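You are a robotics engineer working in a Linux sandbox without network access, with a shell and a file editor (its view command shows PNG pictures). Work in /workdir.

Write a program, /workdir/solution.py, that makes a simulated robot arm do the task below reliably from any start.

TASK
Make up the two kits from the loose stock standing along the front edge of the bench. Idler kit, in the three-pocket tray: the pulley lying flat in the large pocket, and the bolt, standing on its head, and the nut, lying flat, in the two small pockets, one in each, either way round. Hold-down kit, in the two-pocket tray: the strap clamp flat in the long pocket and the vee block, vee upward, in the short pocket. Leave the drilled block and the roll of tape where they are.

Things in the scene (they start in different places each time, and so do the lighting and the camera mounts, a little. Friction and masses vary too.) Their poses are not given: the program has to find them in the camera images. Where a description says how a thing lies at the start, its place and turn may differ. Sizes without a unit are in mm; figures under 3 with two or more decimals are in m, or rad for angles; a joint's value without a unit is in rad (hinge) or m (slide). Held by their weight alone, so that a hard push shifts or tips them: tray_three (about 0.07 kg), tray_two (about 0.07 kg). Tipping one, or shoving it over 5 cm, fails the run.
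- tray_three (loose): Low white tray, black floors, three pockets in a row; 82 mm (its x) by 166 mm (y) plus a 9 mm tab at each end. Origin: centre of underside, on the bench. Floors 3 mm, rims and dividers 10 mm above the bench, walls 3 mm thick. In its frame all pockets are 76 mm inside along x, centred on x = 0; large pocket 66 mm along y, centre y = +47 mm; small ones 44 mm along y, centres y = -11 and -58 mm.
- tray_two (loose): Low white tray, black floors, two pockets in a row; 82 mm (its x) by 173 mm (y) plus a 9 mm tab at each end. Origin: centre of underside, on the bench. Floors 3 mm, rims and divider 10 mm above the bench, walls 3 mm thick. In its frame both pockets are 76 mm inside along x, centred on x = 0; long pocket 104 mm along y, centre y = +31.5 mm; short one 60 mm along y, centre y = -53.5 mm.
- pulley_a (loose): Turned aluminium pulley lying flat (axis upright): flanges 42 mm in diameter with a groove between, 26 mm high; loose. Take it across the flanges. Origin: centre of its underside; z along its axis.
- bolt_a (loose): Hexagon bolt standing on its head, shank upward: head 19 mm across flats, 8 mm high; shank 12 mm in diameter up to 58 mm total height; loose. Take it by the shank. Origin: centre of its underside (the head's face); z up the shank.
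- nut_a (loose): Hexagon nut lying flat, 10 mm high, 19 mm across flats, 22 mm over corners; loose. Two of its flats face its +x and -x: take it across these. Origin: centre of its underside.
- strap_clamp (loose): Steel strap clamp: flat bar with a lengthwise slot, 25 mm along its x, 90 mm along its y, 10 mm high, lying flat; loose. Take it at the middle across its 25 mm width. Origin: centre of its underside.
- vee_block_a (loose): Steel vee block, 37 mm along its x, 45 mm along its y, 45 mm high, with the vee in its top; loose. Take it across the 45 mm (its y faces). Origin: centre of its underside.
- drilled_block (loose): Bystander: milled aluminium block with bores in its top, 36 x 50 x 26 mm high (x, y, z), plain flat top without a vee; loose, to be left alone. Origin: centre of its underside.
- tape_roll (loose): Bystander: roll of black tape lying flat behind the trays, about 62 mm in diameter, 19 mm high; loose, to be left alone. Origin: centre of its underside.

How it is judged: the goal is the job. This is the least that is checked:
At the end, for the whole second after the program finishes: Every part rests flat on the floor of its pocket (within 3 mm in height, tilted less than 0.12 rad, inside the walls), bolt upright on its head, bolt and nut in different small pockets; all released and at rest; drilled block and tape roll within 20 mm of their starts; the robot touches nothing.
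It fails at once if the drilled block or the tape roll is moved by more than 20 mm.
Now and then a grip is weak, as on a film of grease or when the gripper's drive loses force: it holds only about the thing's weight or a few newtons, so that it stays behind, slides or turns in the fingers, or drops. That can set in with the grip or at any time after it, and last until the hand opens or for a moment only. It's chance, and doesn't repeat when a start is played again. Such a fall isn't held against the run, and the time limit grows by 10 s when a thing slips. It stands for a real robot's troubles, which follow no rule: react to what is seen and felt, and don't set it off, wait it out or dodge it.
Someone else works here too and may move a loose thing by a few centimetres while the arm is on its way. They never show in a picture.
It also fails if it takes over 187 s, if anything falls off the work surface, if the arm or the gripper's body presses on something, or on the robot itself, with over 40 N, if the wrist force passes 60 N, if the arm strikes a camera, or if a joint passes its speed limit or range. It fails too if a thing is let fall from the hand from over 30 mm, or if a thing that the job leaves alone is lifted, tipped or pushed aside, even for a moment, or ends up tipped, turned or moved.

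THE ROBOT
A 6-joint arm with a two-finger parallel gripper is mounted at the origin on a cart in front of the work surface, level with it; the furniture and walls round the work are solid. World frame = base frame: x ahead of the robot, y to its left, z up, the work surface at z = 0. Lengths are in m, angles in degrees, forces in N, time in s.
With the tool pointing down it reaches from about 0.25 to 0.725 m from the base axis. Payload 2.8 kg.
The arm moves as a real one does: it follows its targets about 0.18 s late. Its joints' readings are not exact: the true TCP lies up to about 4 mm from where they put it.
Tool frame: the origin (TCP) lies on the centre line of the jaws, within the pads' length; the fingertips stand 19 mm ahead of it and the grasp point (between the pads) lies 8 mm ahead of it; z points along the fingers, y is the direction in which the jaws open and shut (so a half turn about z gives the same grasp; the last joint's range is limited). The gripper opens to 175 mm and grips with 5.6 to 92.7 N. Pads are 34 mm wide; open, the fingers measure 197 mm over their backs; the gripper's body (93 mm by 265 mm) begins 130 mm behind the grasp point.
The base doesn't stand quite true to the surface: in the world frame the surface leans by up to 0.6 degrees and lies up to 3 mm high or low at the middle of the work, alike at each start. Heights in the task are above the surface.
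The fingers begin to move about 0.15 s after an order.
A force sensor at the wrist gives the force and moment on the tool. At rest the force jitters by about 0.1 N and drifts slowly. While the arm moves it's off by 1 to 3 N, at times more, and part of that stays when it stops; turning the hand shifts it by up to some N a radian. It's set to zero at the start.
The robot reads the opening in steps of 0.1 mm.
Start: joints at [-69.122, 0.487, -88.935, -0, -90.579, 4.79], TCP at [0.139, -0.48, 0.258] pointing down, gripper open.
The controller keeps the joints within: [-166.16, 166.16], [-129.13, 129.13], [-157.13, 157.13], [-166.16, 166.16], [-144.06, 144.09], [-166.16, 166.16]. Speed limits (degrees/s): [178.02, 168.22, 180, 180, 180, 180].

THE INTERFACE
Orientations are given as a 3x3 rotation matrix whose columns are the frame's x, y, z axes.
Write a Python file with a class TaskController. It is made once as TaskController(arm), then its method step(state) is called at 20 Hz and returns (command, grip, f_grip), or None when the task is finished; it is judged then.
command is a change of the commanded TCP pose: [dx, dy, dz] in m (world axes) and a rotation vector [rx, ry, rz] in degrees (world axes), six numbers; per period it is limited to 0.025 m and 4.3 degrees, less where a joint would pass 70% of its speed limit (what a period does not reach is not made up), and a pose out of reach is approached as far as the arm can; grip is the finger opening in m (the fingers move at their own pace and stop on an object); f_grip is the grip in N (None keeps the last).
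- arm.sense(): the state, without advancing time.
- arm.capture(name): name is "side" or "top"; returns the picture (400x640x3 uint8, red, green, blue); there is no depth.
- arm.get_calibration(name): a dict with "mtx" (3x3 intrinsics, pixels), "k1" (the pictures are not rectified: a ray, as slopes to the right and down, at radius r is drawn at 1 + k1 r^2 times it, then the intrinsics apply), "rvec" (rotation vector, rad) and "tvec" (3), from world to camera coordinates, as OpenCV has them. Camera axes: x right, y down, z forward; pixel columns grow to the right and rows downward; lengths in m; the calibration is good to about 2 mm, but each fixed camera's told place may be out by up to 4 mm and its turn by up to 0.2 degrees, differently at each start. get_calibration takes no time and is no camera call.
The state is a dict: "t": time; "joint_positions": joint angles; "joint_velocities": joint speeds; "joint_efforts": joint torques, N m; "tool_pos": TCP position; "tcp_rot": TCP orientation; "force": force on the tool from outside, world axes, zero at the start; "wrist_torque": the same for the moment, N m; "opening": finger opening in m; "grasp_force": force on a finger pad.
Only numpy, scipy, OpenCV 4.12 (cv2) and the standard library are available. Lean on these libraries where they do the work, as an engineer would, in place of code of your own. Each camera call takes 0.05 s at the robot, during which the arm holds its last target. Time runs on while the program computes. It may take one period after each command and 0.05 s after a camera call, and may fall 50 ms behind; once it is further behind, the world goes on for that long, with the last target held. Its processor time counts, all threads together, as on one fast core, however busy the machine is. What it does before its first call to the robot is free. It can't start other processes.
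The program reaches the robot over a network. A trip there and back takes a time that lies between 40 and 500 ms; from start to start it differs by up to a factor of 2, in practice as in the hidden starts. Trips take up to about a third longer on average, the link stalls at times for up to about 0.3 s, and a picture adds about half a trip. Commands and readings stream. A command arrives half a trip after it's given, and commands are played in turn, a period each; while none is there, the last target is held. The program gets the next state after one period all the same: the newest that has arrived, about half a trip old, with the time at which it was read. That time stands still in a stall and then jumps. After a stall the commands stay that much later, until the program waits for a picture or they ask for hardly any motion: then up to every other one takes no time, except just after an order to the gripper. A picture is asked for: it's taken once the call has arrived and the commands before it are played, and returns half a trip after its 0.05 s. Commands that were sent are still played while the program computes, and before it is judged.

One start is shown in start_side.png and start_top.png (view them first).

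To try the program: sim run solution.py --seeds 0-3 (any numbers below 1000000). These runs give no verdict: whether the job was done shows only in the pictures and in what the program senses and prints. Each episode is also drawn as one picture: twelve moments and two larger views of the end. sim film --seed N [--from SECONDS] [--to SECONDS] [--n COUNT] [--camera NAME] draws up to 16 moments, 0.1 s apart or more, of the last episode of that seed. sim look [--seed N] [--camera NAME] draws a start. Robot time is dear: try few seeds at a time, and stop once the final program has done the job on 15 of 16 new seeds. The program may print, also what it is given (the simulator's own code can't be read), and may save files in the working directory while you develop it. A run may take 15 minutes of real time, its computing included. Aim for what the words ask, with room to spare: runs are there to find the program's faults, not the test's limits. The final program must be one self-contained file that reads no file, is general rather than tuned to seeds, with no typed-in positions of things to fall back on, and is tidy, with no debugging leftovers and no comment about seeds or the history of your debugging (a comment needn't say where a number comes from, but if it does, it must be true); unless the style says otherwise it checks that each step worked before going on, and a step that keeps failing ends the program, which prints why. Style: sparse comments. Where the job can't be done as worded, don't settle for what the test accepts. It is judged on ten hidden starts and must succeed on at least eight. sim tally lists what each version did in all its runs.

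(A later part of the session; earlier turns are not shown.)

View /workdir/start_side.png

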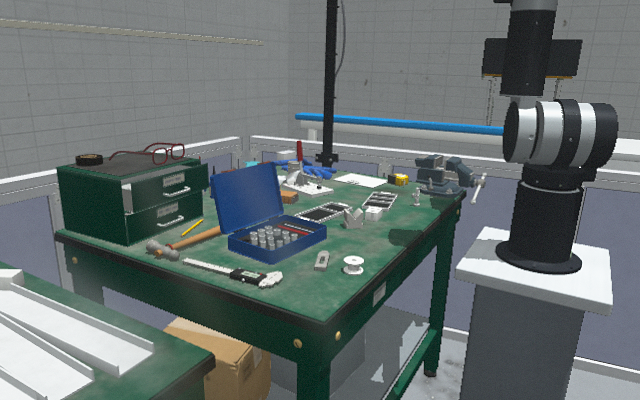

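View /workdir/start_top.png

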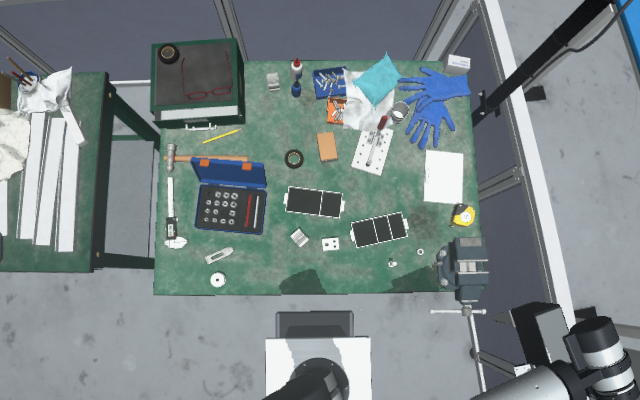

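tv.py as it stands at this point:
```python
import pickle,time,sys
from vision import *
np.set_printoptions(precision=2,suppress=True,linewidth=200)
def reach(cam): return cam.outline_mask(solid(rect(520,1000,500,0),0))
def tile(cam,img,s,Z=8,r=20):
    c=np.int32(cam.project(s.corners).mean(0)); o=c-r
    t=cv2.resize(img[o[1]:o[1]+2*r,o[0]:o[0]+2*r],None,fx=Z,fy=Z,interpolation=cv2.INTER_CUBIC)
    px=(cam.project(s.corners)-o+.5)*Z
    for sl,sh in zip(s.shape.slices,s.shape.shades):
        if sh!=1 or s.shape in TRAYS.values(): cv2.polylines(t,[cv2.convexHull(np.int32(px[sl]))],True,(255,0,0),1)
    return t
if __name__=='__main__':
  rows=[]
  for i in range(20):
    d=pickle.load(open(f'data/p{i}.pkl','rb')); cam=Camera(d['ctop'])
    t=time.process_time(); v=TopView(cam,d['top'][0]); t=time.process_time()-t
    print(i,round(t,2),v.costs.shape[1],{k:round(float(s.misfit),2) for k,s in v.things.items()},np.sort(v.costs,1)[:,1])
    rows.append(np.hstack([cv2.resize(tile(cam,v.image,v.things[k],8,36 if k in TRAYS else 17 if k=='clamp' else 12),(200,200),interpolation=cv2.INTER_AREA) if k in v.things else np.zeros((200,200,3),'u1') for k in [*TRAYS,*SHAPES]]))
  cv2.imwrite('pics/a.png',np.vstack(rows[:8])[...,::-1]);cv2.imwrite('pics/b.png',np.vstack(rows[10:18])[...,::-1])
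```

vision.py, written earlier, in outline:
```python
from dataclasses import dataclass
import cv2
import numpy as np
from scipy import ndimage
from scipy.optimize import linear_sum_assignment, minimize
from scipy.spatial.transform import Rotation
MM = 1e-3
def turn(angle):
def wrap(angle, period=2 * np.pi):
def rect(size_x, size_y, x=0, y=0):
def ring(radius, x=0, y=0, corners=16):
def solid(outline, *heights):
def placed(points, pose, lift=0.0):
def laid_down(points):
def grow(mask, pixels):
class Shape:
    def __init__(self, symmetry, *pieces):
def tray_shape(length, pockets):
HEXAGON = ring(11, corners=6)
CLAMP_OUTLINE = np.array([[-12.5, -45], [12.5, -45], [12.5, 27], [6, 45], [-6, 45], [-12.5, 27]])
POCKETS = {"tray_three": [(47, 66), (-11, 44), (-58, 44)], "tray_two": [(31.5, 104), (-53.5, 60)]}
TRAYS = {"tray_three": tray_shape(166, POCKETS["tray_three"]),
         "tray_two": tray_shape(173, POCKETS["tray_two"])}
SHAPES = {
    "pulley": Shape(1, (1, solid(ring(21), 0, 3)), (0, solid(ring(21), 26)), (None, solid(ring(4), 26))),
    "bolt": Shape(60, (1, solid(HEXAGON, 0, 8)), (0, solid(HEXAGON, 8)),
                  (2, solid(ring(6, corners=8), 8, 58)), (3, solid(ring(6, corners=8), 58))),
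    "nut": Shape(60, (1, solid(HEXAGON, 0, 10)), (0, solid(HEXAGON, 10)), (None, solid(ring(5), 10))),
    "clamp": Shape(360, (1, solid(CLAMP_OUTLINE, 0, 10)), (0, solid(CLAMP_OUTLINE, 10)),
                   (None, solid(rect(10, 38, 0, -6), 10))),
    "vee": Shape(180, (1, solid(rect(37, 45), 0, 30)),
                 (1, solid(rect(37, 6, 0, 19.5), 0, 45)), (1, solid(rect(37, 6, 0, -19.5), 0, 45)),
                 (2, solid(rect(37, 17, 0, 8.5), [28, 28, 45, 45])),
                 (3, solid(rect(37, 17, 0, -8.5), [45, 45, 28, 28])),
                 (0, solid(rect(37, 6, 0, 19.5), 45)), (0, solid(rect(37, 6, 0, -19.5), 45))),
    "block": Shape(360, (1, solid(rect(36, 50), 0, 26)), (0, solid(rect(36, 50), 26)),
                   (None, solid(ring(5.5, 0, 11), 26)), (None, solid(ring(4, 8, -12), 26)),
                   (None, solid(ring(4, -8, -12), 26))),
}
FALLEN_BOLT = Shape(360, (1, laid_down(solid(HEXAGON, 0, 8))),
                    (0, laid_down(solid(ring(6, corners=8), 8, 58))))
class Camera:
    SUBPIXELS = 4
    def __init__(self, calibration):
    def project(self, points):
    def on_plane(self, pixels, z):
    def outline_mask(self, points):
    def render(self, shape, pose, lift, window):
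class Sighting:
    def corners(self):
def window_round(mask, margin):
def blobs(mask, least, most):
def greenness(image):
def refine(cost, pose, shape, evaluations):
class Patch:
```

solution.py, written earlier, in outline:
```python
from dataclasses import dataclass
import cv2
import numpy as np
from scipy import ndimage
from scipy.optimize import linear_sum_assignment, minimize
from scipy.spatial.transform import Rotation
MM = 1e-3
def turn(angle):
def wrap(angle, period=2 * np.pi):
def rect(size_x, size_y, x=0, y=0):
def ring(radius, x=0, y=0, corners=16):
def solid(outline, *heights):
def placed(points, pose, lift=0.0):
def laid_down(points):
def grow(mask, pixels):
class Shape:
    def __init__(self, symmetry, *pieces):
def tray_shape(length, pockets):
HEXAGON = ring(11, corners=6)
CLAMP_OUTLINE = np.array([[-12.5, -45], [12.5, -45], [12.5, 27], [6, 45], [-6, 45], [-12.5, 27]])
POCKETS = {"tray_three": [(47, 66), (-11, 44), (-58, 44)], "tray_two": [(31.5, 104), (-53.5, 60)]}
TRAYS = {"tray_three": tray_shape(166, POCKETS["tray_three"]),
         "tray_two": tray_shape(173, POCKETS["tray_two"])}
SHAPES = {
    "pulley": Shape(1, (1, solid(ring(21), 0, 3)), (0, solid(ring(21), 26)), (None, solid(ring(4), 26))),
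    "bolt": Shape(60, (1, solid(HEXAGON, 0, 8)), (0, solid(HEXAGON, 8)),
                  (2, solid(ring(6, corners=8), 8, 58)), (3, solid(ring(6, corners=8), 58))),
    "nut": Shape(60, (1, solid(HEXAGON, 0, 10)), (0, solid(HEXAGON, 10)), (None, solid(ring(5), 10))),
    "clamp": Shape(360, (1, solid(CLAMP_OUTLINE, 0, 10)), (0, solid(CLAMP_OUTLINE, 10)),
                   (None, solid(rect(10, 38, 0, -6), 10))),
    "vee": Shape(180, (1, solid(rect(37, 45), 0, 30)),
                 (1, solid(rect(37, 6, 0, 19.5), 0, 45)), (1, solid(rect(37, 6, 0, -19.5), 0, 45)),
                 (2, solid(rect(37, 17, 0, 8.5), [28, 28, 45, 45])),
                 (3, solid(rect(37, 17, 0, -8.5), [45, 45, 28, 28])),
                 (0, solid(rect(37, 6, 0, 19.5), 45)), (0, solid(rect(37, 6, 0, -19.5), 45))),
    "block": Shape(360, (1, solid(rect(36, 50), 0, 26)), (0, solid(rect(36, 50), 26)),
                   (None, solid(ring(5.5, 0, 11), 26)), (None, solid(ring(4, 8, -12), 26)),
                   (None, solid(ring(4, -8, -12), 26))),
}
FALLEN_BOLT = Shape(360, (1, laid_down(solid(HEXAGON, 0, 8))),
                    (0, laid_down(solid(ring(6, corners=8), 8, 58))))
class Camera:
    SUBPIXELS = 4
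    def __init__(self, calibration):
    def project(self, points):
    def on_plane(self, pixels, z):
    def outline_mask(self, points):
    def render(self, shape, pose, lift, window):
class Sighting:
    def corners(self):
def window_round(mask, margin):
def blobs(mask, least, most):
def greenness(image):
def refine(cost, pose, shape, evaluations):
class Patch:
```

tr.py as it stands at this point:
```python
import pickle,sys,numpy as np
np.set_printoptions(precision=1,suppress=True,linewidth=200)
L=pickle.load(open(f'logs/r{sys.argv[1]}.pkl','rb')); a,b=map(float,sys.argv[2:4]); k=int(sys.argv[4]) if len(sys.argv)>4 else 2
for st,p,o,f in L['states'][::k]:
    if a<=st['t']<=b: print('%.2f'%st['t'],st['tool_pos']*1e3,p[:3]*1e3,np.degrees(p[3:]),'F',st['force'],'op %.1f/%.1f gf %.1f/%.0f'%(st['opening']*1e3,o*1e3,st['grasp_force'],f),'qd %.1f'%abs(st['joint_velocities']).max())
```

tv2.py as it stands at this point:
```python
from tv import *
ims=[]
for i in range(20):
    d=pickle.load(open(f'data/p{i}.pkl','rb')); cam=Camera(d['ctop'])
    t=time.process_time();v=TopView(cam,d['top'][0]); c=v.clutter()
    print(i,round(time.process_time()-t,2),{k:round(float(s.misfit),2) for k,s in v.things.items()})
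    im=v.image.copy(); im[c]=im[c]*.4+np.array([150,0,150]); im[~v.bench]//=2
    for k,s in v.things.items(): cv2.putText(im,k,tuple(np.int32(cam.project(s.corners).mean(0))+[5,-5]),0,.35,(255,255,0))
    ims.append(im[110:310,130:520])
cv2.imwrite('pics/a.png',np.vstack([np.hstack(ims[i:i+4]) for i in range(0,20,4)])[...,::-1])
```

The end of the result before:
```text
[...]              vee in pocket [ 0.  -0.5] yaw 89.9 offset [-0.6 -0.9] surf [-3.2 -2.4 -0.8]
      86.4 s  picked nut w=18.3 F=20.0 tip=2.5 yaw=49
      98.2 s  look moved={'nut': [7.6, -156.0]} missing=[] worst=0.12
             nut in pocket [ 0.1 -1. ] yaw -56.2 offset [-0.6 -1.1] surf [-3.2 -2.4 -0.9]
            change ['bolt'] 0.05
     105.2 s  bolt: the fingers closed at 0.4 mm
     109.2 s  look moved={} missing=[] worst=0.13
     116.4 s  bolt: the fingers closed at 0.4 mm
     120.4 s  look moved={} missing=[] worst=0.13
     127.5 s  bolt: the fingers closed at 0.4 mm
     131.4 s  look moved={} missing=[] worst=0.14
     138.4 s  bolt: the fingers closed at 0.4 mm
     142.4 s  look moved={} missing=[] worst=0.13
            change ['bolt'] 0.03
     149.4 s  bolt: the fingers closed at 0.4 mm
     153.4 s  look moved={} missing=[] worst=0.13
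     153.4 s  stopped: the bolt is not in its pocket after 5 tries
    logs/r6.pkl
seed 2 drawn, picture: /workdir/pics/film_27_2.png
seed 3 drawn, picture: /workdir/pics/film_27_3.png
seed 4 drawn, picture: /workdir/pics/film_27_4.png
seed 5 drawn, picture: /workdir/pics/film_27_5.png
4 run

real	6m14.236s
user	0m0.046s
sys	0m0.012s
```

```bash
cd /workdir; python3 tr.py 3 2 5.5 3 | cut -c1-70;  python3 tr.py 4 2 5 3| cut -c1-70; python3 tr.py 5 98.3 101.5 3; cat > tl.py <<'E'
import pickle,sys
from solution import *
L=pickle.load(open(f'logs/r{sys.argv[1]}.pkl','rb')); cam=Camera(L['cal']['top']); cl=None; ims=[]
for n,t,img in L['pics']:
    if n!='top': continue
    v=TopView(cam,img,cl)
    if cl is None: cl=v.clutter()
    print(t,{k:(round(float(s.misfit),2),*np.round(s.pose[:2]*1e3).astype(int).tolist()) for k,s in v.things.items() if k in SHAPES})
    im=img.copy(); im[cl]=im[cl]*.7+np.array([70,0,70]); im=cv2.resize(im[120:330,140:510],None,fx=1.8,fy=1.8)
    for k,s in v.things.items():
        c=np.int32((cam.project(s.corners).mean(0)-[140,120])*1.8); cv2.putText(im,k[:6],tuple(c+[12,-8]),0,.4,(255,255,0))
    cv2.putText(im,'%.1f'%t,(5,15),0,.5,(255,255,0),2); ims.append(im)
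ims=ims[-9:] if len(sys.argv)>2 else ims[:9]; ims+=[ims[0]*0]*(-len(ims)%3)
cv2.imwrite('pics/a.png',np.vstack([np.hstack(ims[i:i+3]) for i in range(0,len(ims),3)])[...,::-1])
E
python3 tl.py 6
```

View /workdir/pics/a.png

```text
2.14 [ 178.7 -387.4  233.9] [ 233.9 -257.7  198.4] [-43.4   0. ] F [-0
2.28 [ 196.2 -347.   223.5] [ 252.3 -214.6  187.1] [-37.5   0. ] F [ 1
2.44 [ 215.9 -301.7  211.5] [ 269.9 -173.6  176.2] [-31.9   0. ] F [-0
2.59 [ 234.4 -258.7  200.1] [ 279.1 -152.1  170.5] [-28.9   0. ] F [0.
2.74 [ 253.  -215.9  188.7] [ 280.1 -149.6  169.9] [-28.6   0. ] F [ 0
2.89 [ 269.3 -177.3  178.6] [ 284.1 -135.5  167.6] [-27.7   0. ] F [-0
3.04 [ 277.7 -156.   173. ] [295.6 -95.3 161.1] [-25.1   0. ] F [0.9 2
3.19 [ 280.2 -149.4  170.8] [309.  -48.4 153.5] [-22.   0.] F [-0.3 -0
3.34 [ 285.2 -132.4  167.4] [322.3  -1.4 145.9] [-18.9   0. ] F [ 0.4 
3.49 [296.7 -95.5 161.6] [335.7  45.5 138.3] [-15.8   0. ] F [-0.7  0.
3.64 [310.9 -50.2 155.7] [349.1  92.4 130.7] [-12.7   0. ] F [-0.3 -0.
3.79 [322.6  -3.6 146.5] [362.4 139.3 123. ] [-9.7  0. ] F [-0.8  1.4 
3.94 [335.9  43.1 139. ] [375.8 186.2 115.4] [-6.6  0. ] F [1.2 2.1 0.
4.09 [349.2  89.9 131.7] [388.5 230.9 108.2] [-3.7  0. ] F [ 0.6  0.6 
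4.24 [362.4 136.6 124.3] [395.2 254.3 104.4] [-2.1  0. ] F [-0.1  1.  
4.39 [375.7 183.3 116.9] [395.7 256.2 104.1] [-2.  0.] F [-1.4  1.3 -0
4.94 [395.6 255.2 105. ] [389.4 243.3 107.4] [-1.9  0. ] F [-0.1  1.5 
5.09 [395.9 255.9 104.9] [371.4 206.7 116.6] [-1.6  0. ] F [-0.1  1.7 
5.24 [395.6 255.6 104.8] [350.4 163.9 127.5] [-1.3  0. ] F [ 0.7  2.8 
5.39 [388.  241.7 107.4] [329.4 121.2 138.3] [-0.9  0. ] F [ 0.1  4.5 
2.08 [ 152.9 -446.   247.9] [ 215.4 -300.8  209.8] [-49.3   0. ] F [-1
2.23 [ 170.4 -406.2  238.5] [ 233.9 -257.7  198.4] [-43.4   0. ] F [ 0
2.38 [ 189.  -363.7  227.8] [ 252.3 -214.6  187.1] [-37.5   0. ] F [-1
2.53 [ 207.6 -320.7  216.5] [ 269.9 -173.6  176.2] [-31.9   0. ] F [-0
2.68 [ 226.2 -277.8  205.2] [ 279.1 -152.1  170.5] [-28.9   0. ] F [-0
2.83 [ 244.8 -234.9  193.8] [ 280.2 -149.8  169.9] [-28.6   0. ] F [-0
2.98 [ 262.8 -193.1  182.7] [ 286.6 -144.5  167.2] [-25.4   0. ] F [-0
3.13 [ 275.1 -162.8  174.8] [ 304.9 -129.2  159.5] [-16.5   0. ] F [-0
3.28 [ 279.4 -152.1  171.7] [ 326.3 -111.5  150.5] [-6.1  0. ] F [-0.6
3.43 [ 284.  -148.1  170.2] [347.7 -93.7 141.5] [4.3 0. ] F [-2.6 -0.6
3.58 [ 296.1 -136.6  162.7] [369.1 -75.9 132.5] [14.7  0. ] F [-2.7 -0
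3.73 [ 315.7 -120.3  154.3] [390.5 -58.1 123.5] [25.1  0. ] F [-1.2 -0
3.88 [ 336.7 -102.8  145.4] [411.8 -40.3 114.5] [35.6  0. ] F [-1.7  0
4.03 [358.  -85.1 136.5] [430.2 -25.1 106.8] [44.5  0. ] F [-1.3 -1.  
4.18 [379.3 -67.4 127.6] [436.6 -19.7 104.1] [47.6  0. ] F [-1.2 -0.  
4.83 [435.4 -20.7 104.2] [435.1 -19.4 104.7] [47.2  0. ] F [-2.2 -0.3 
4.97 [436.4 -20.3 104.6] [417.2 -17.3 111.6] [42.1  0. ] F [-2.3 -0.6 
98.42 [ 375.9 -200.5   41. ] [ 375.7 -200.1   40.1] [39.5  0. ] F [5.2 0.5 0. ] op 52.9/23.7 gf 0.0/6 qd 0.2
98.58 [ 375.9 -200.3   40.8] [ 375.7 -200.1   40.1] [39.5  0. ] F [4.9 0.2 0.2] op 44.2/14.8 gf 0.0/6 qd 0.2
98.72 [ 375.8 -200.2   40.5] [ 375.7 -200.1   40.1] [39.5  0. ] F [5.  0.2 0.5] op 35.3/6.0 gf 0.0/6 qd 0.2
98.88 [ 375.7 -200.2   40.5] [ 375.7 -200.1   40.1] [39.5  0. ] F [5.  0.3 0.2] op 26.5/0.0 gf 0.0/25 qd 0.1
99.03 [ 375.7 -200.2   40.5] [ 375.7 -200.1   40.1] [39.5  0. ] F [5.2 0.1 0. ] op 17.6/0.0 gf 0.0/25 qd 0.1
99.17 [ 375.7 -200.2   40.4] [ 375.7 -200.1   40.1] [39.5  0. ] F [ 5.3  0.2 -0. ] op 11.3/0.0 gf 25.0/25 qd 0.1
99.33 [ 375.7 -200.2   40.4] [ 375.7 -200.1   40.1] [39.5  0. ] F [ 5.5  0.3 -0.3] op 11.5/0.0 gf 13.8/25 qd 0.2
99.47 [ 375.7 -200.2   40.4] [ 375.7 -200.1   40.1] [39.5  0. ] F [5.1 0.  0.1] op 11.9/0.0 gf 2.3/25 qd 0.1
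99.62 [ 375.7 -200.2   40.4] [ 375.7 -200.1   40.1] [39.5  0. ] F [5.3 0.3 0. ] op 11.9/0.0 gf 2.3/25 qd 0.1
99.78 [ 375.7 -200.2   40.4] [ 375.7 -200.1   40.1] [39.5  0. ] F [ 5.1  0.2 -0.1] op 11.9/0.0 gf 2.3/25 qd 0.1
99.92 [ 375.7 -200.2   40.4] [ 375.7 -200.1   40.1] [39.5  0. ] F [ 5.2  0.5 -0.2] op 11.9/0.0 gf 2.3/25 qd 0.1
100.08 [ 375.7 -200.2   40.4] [ 375.7 -200.1   40.3] [39.5  0. ] F [5.2 0.1 0.2] op 11.9/0.0 gf 2.3/25 qd 0.1
100.22 [ 375.7 -200.2   40.4] [ 375.7 -200.1   44.2] [39.5  0. ] F [ 5.2  0.1 -0. ] op 11.9/0.0 gf 2.3/25 qd 0.1
100.38 [ 375.7 -200.2   40.4] [ 375.7 -200.1   55.5] [39.5  0. ] F [5.2 0.3 0.2] op 11.9/0.0 gf 2.3/25 qd 0.1
100.53 [ 375.7 -200.2   40.4] [ 375.7 -200.1   68.6] [39.5  0. ] F [5.3 0.1 0.2] op 11.9/0.0 gf 2.3/25 qd 0.1
100.67 [ 374.8 -199.8   40.8] [ 375.7 -200.1   81.8] [39.5  0. ] F [ 5.2 -0.1 -1.5] op 11.9/0.0 gf 2.3/25 qd 6.2
100.83 [ 374.2 -199.6   50. ] [ 375.7 -200.1   93.1] [39.5  0. ] F [ 4.3  1.4 -0.6] op 11.9/0.0 gf 2.3/25 qd 10.3
100.97 [ 375.6 -200.2   63.5] [ 375.7 -200.1   97. ] [39.5  0. ] F [ 5.2 -0.7 -0.4] op 11.8/0.0 gf 2.3/25 qd 11.4
101.12 [ 375.9 -200.3   77.8] [ 375.9 -200.    97.1] [39.6  0. ] F [ 6.3 -0.1 -0.2] op 3.3/4.9 gf 0.0/25 qd 11.1
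101.28 [ 376.1 -200.3   89.6] [ 375.9 -200.    97.1] [39.6  0. ] F [ 5.3 -0.1  0.3] op 0.4/9.7 gf 0.0/25 qd 8.0
101.42 [ 376.1 -200.3   95.8] [ 375.9 -200.    97.1] [39.6  0. ] F [ 5.5 -0.1  0.8] op 0.4/11.3 gf 0.0/25 qd 2.7
0 {'pulley': (0.03, 506, 54), 'bolt': (0.12, 475, 453), 'nut': (0.11, 434, 11), 'clamp': (0.05, 380, 232), 'vee': (0.07, 552, -147), 'block': (0.03, 404, 341)}
24.625 {'pulley': (0.02, 505, 54), 'bolt': (0.12, 476, 453), 'nut': (0.12, 434, 11), 'clamp': (0.05, 380, 232), 'vee': (0.07, 552, -147), 'block': (0.03, 404, 341)}
43.7333 {'pulley': (0.01, 447, -86), 'bolt': (0.12, 476, 453), 'nut': (0.11, 434, 11), 'clamp': (0.05, 380, 232), 'vee': (0.07, 552, -147), 'block': (0.03, 404, 341)}
64.4833 {'pulley': (0.01, 447, -86), 'bolt': (0.13, 475, 453), 'nut': (0.11, 434, 11), 'clamp': (0.03, 618, 54), 'vee': (0.07, 551, -147), 'block': (0.03, 404, 341)}
80.7667 {'pulley': (0.01, 447, -86), 'bolt': (0.13, 476, 453), 'nut': (0.12, 434, 11), 'clamp': (0.03, 618, 54), 'vee': (0.03, 601, -30), 'block': (0.03, 404, 341)}
98.1583 {'pulley': (0.01, 447, -86), 'bolt': (0.12, 476, 453), 'nut': (0.05, 442, -145), 'clamp': (0.03, 618, 54), 'vee': (0.03, 601, -29), 'block': (0.03, 404, 341)}
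109.1833 {'pulley': (0.01, 447, -86), 'bolt': (0.13, 475, 453), 'nut': (0.05, 442, -145), 'clamp': (0.03, 618, 54), 'vee': (0.03, 601, -29), 'block': (0.03, 404, 341)}
120.325 {'pulley': (0.01, 447, -86), 'bolt': (0.13, 476, 453), 'nut': (0.05, 442, -145), 'clamp': (0.03, 618, 54), 'vee': (0.02, 601, -29), 'block': (0.03, 404, 341)}
131.4 {'pulley': (0.01, 447, -86), 'bolt': (0.14, 476, 453), 'nut': (0.05, 442, -145), 'clamp': (0.03, 618, 54), 'vee': (0.02, 601, -30), 'block': (0.03, 404, 341)}
142.3583 {'pulley': (0.01, 447, -86), 'bolt': (0.13, 476, 453), 'nut': (0.05, 442, -145), 'clamp': (0.03, 618, 54), 'vee': (0.03, 601, -29), 'block': (0.03, 404, 341)}
153.35 {'pulley': (0.01, 447, -86), 'bolt': (0.13, 475, 453), 'nut': (0.05, 442, -145), 'clamp': (0.03, 618, 54), 'vee': (0.02, 601, -29), 'block': (0.03, 404, 341)}
```

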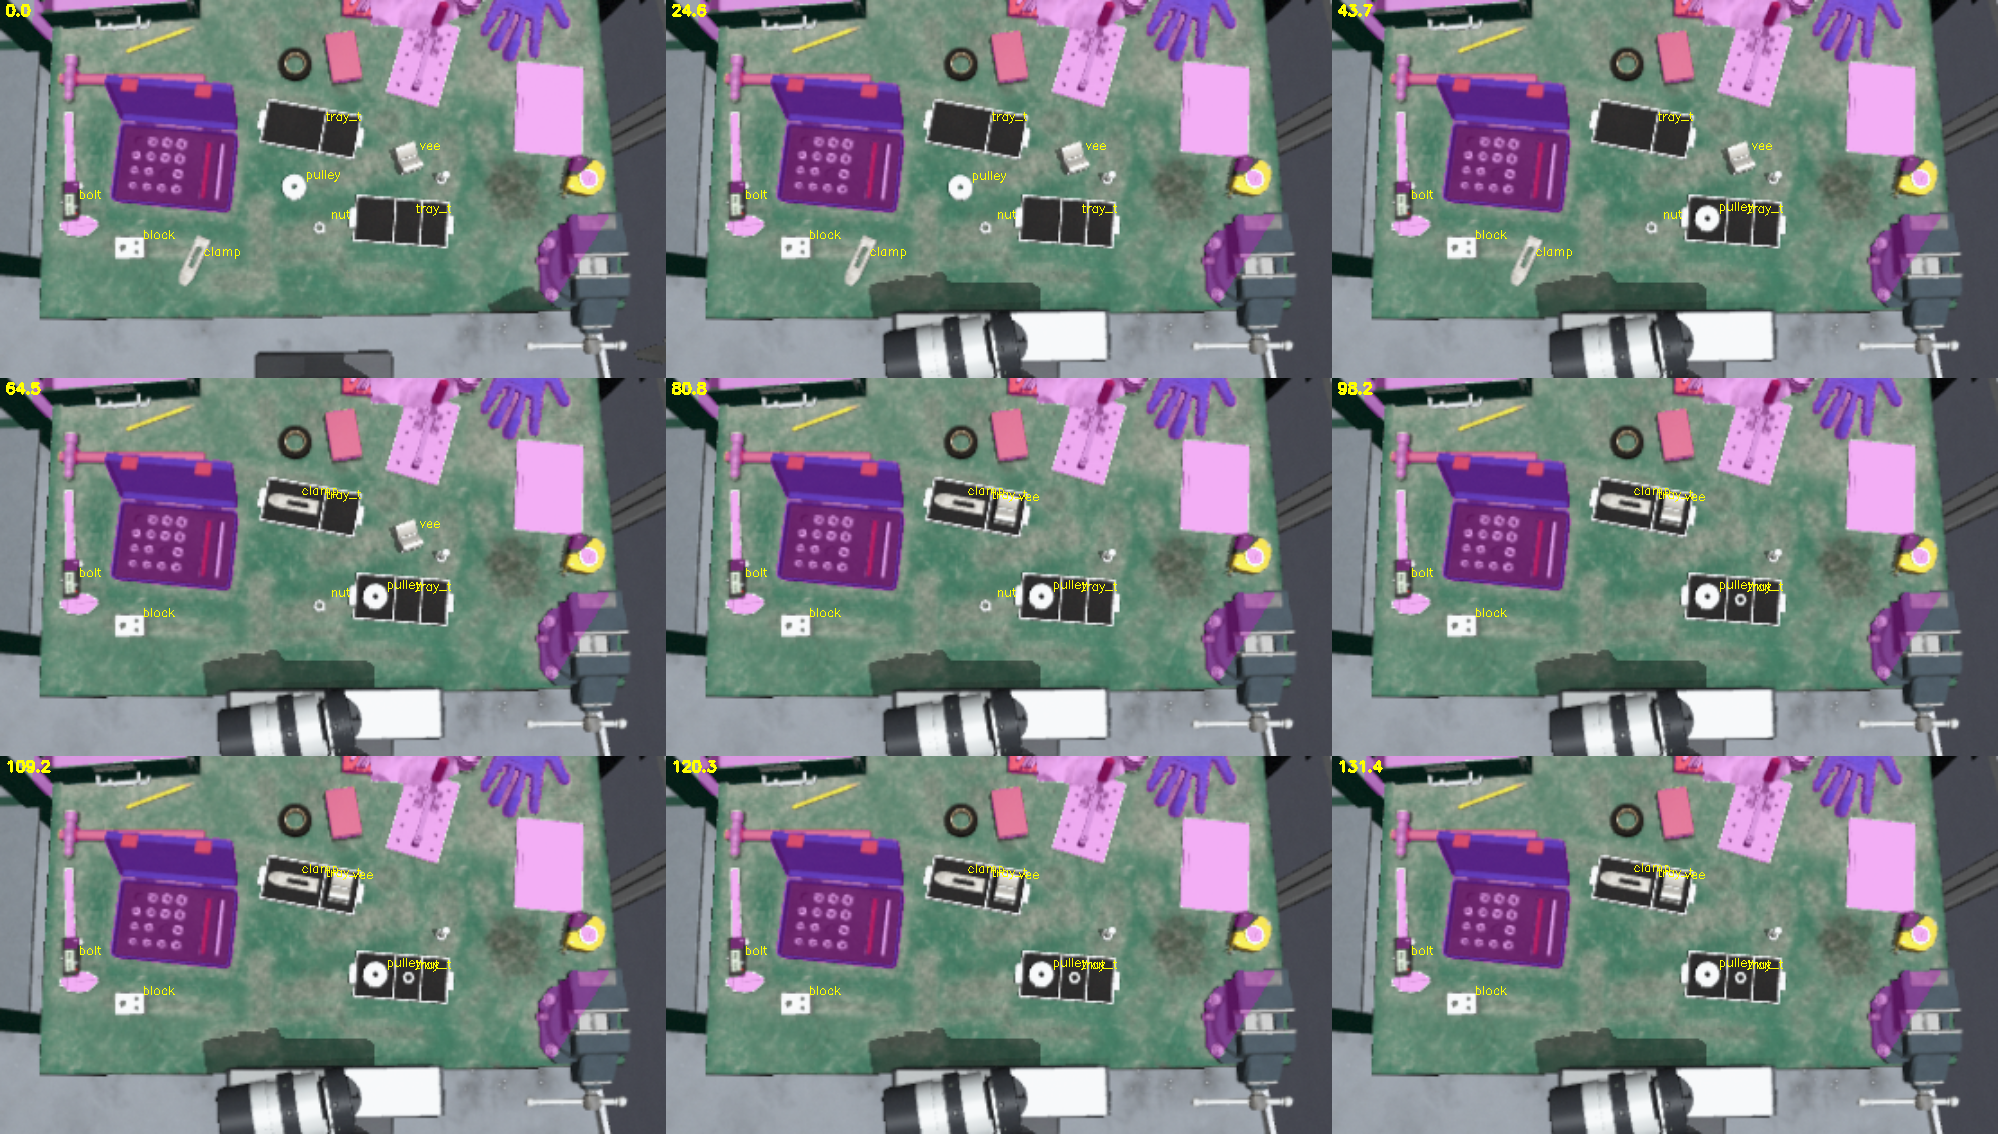

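```bash
cd /workdir; cat > tv3.py <<'E'
from tv import *
import vision
P=[]
class Q(Patch):
    def __init__(s,v,b):
        super().__init__(v,b); s.blob=b; P.append(s)
vision.Patch=Q
ims=[]
for i in range(20):
    d=pickle.load(open(f'data/p{i}.pkl','rb')); cam=Camera(d['ctop']); P.clear()
    v=TopView(cam,d['top'][0]); 
    sm=cv2.GaussianBlur(v.image.astype('f'),(0,0),.7); R,G,B=cv2.split(sm)
    bare=(greenness(sm)>.03)&(B<G)&(R<1.1*G)&((G>.55*v.level)|(G-R>.15*G))
    out=[]
    for p in P:
        r=grow(p.blob,4)&~grow(p.blob,2); c=cam.on_plane(p.pixels,0).mean(0)
        nm=[k for k,s in v.things.items() if np.linalg.norm(s.pose[:2]-c)<.02]
        f=p.fit(SHAPES['bolt'])
        out.append('%s %.2f'%(nm[0] if nm else '??%s'%c,(bare|v.rims|v.tray_mask)[r].mean())+(' (%.2f>%.2f)'%(f.misfit,p.polish(f).misfit) if f and (not nm or nm[0] in('bolt','nut')) else ''))
        if nm==['bolt'] and i in (4,18,2,17):
            t=tile(cam,v.image,v.things['bolt'],12,12); o=np.int32(cam.project(v.things['bolt'].corners).mean(0))-12
            ims.append(np.vstack([t,cv2.resize(np.uint8(p.blob[o[1]:o[1]+24,o[0]:o[0]+24,None]*np.array([255]*3)),None,fx=12,fy=12,interpolation=0)]))
    print(i,' | '.join(out))
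cv2.imwrite('pics/a.png',np.hstack(ims)[...,::-1])
E
OMP_NUM_THREADS=1 python3 tv3.py
```

View /workdir/pics/a.png

```text
0 ??[ 0.58 -0.36] 0.62 (0.39>0.38) | vee 1.00 | bolt 1.00 (0.09>0.08) | ??[0.45 0.44] 0.91 (0.65>0.65) | pulley 1.00 | block 1.00 | nut 1.00 (0.14>0.13) | clamp 1.00 | ??[0.34 0.52] 0.61 (0.40>0.32)
1 ??[ 0.58 -0.36] 0.61 (0.37>0.36) | ??[0.44 0.44] 0.91 (0.64>0.64) | clamp 1.00 | vee 1.00 | nut 1.00 (0.15>0.15) | block 1.00 | ??[0.34 0.52] 0.64 (0.88>0.34) | pulley 1.00 | bolt 1.00 (0.08>0.07)
2 bolt 0.97 (0.12>0.11) | nut 1.00 (0.14>0.14) | ??[0.45 0.44] 0.89 (0.66>0.65) | clamp 1.00 | block 0.98 | pulley 0.99 | vee 1.00 | ??[0.33 0.52] 0.60 (0.39>0.31)
3 nut 1.00 (0.13>0.11) | ??[0.49 0.45] 0.56 (0.75>0.74) | ??[0.44 0.44] 0.89 (0.65>0.64) | pulley 1.00 | vee 1.00 | bolt 1.00 (0.07>0.06) | clamp 1.00 | block 1.00
4 ??[ 0.58 -0.36] 0.60 | vee 0.99 | bolt 1.00 (0.18>0.18) | ??[ 0.51 -0.48] 0.83 (0.40>0.34) | pulley 1.00 | ??[0.48 0.46] 0.78 (0.19>0.18) | ??[0.44 0.44] 0.91 (0.65>0.64) | nut 1.00 (0.17>0.16) | block 1.00 | clamp 1.00
5 ??[ 0.58 -0.36] 0.61 (0.51>0.48) | nut 1.00 (0.14>0.13) | ??[ 0.51 -0.48] 0.83 (0.34>0.32) | clamp 1.00 | ??[0.48 0.46] 0.55 (0.53>0.52) | ??[0.44 0.44] 0.92 (0.61>0.59) | block 1.00 | pulley 1.00 | bolt 1.00 (0.08>0.07) | vee 1.00
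6 ??[ 0.58 -0.36] 0.62 (0.44>0.43) | nut 1.00 (0.17>0.16) | ??[ 0.52 -0.48] 0.50 (0.34>0.34) | bolt 1.00 (0.06>0.06) | pulley 1.00 | ??[0.44 0.44] 0.90 (0.64>0.64) | clamp 1.00 | vee 0.99 | block 1.00
7 block 1.00 | nut 1.00 (0.19>0.17) | pulley 1.00 | vee 0.99 | ??[0.44 0.44] 0.92 (0.61>0.60) | clamp 1.00 | bolt 1.00 (0.07>0.06) | ??[0.34 0.52] 0.62 (0.46>0.37)
8 ??[ 0.58 -0.36] 0.61 (0.37>0.36) | nut 1.00 (0.30>0.25) | ??[ 0.51 -0.48] 0.81 (0.36>0.34) | clamp 1.00 | ??[0.49 0.46] 0.51 (0.40>0.39) | vee 1.00 | ??[0.44 0.44] 0.93 (0.60>0.58) | block 1.00 | pulley 1.00 | bolt 1.00 (0.08>0.06)
9 ??[ 0.58 -0.36] 0.62 (0.39>0.39) | nut 1.00 (0.23>0.20) | vee 1.00 | ??[ 0.52 -0.48] 0.47 (0.44>0.43) | bolt 1.00 (0.09>0.08) | ??[0.45 0.44] 0.90 (0.66>0.66) | clamp 1.00 | block 1.00 | pulley 1.00 | ??[0.34 0.52] 0.60 (0.35>0.32)
10 ??[ 0.58 -0.36] 0.62 | pulley 1.00 | ??[0.44 0.44] 0.91 (0.61>0.60) | vee 1.00 | bolt 1.00 (0.04>0.04) | clamp 1.00 | block 1.00 | nut 1.00 (0.18>0.17) | ??[0.34 0.52] 0.63 (0.43>0.41)
11 pulley 0.96 | vee 1.00 | ??[0.44 0.44] 0.90 (0.63>0.63) | nut 1.00 (0.18>0.17) | bolt 1.00 (0.09>0.09) | block 1.00 | clamp 1.00
12 ??[ 0.58 -0.36] 0.61 (0.44>0.44) | pulley 1.00 | ??[0.44 0.44] 0.90 (0.61>0.60) | block 1.00 | clamp 1.00 | nut 1.00 (0.13>0.12) | vee 1.00 | ??[0.33 0.52] 0.61 (0.41>0.33) | bolt 1.00 (0.05>0.05)
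13 nut 1.00 (0.27>0.23) | vee 1.00 | ??[0.45 0.44] 0.94 (0.63>0.58) | pulley 1.00 | bolt 1.00 (0.05>0.05) | clamp 1.00 | block 1.00 | ??[0.34 0.52] 0.62
14 pulley 1.00 | block 1.00 | ??[0.44 0.44] 0.91 (0.63>0.63) | nut 1.00 (0.15>0.14) | clamp 1.00 | vee 1.00 | ??[0.33 0.52] 0.63 (0.30>0.29) | bolt 1.00 (0.08>0.07)
15 ??[ 0.51 -0.48] 0.85 (0.35>0.35) | nut 1.00 (0.19>0.18) | ??[0.48 0.46] 0.78 (0.29>0.26) | pulley 1.00 | ??[0.44 0.44] 0.95 (0.64>0.59) | bolt 1.00 (0.11>0.09) | clamp 1.00 | vee 1.00 | block 1.00
16 ??[ 0.58 -0.36] 0.62 (0.45>0.44) | ??[ 0.51 -0.48] 0.76 (0.42>0.41) | ??[0.49 0.45] 0.55 (0.21>0.20) | vee 1.00 | pulley 1.00 | ??[0.44 0.44] 0.89 (0.67>0.66) | clamp 1.00 | block 1.00 | nut 1.00 (0.23>0.21) | bolt 1.00 (0.07>0.06)
17 ??[ 0.58 -0.36] 0.62 (0.39>0.38) | clamp 1.00 | block 1.00 | vee 1.00 | ??[0.44 0.44] 0.94 (0.61>0.59) | pulley 1.00 | bolt 1.00 (0.11>0.11) | nut 1.00 (0.22>0.22)
18 ??[ 0.58 -0.35] 0.61 | clamp 1.00 | pulley 1.00 | ??[0.44 0.44] 0.93 (0.64>0.59) | block 1.00 | bolt 1.00 (0.19>0.18) | vee 1.00 | nut 1.00 (0.22>0.20) | ??[0.33 0.52] 0.63 (0.30>0.28)
19 bolt 1.00 (0.12>0.11) | pulley 1.00 | block 1.00 | ??[0.44 0.44] 0.92 (0.63>0.63) | clamp 1.00 | vee 1.00 | nut 1.00 (0.22>0.20)
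```

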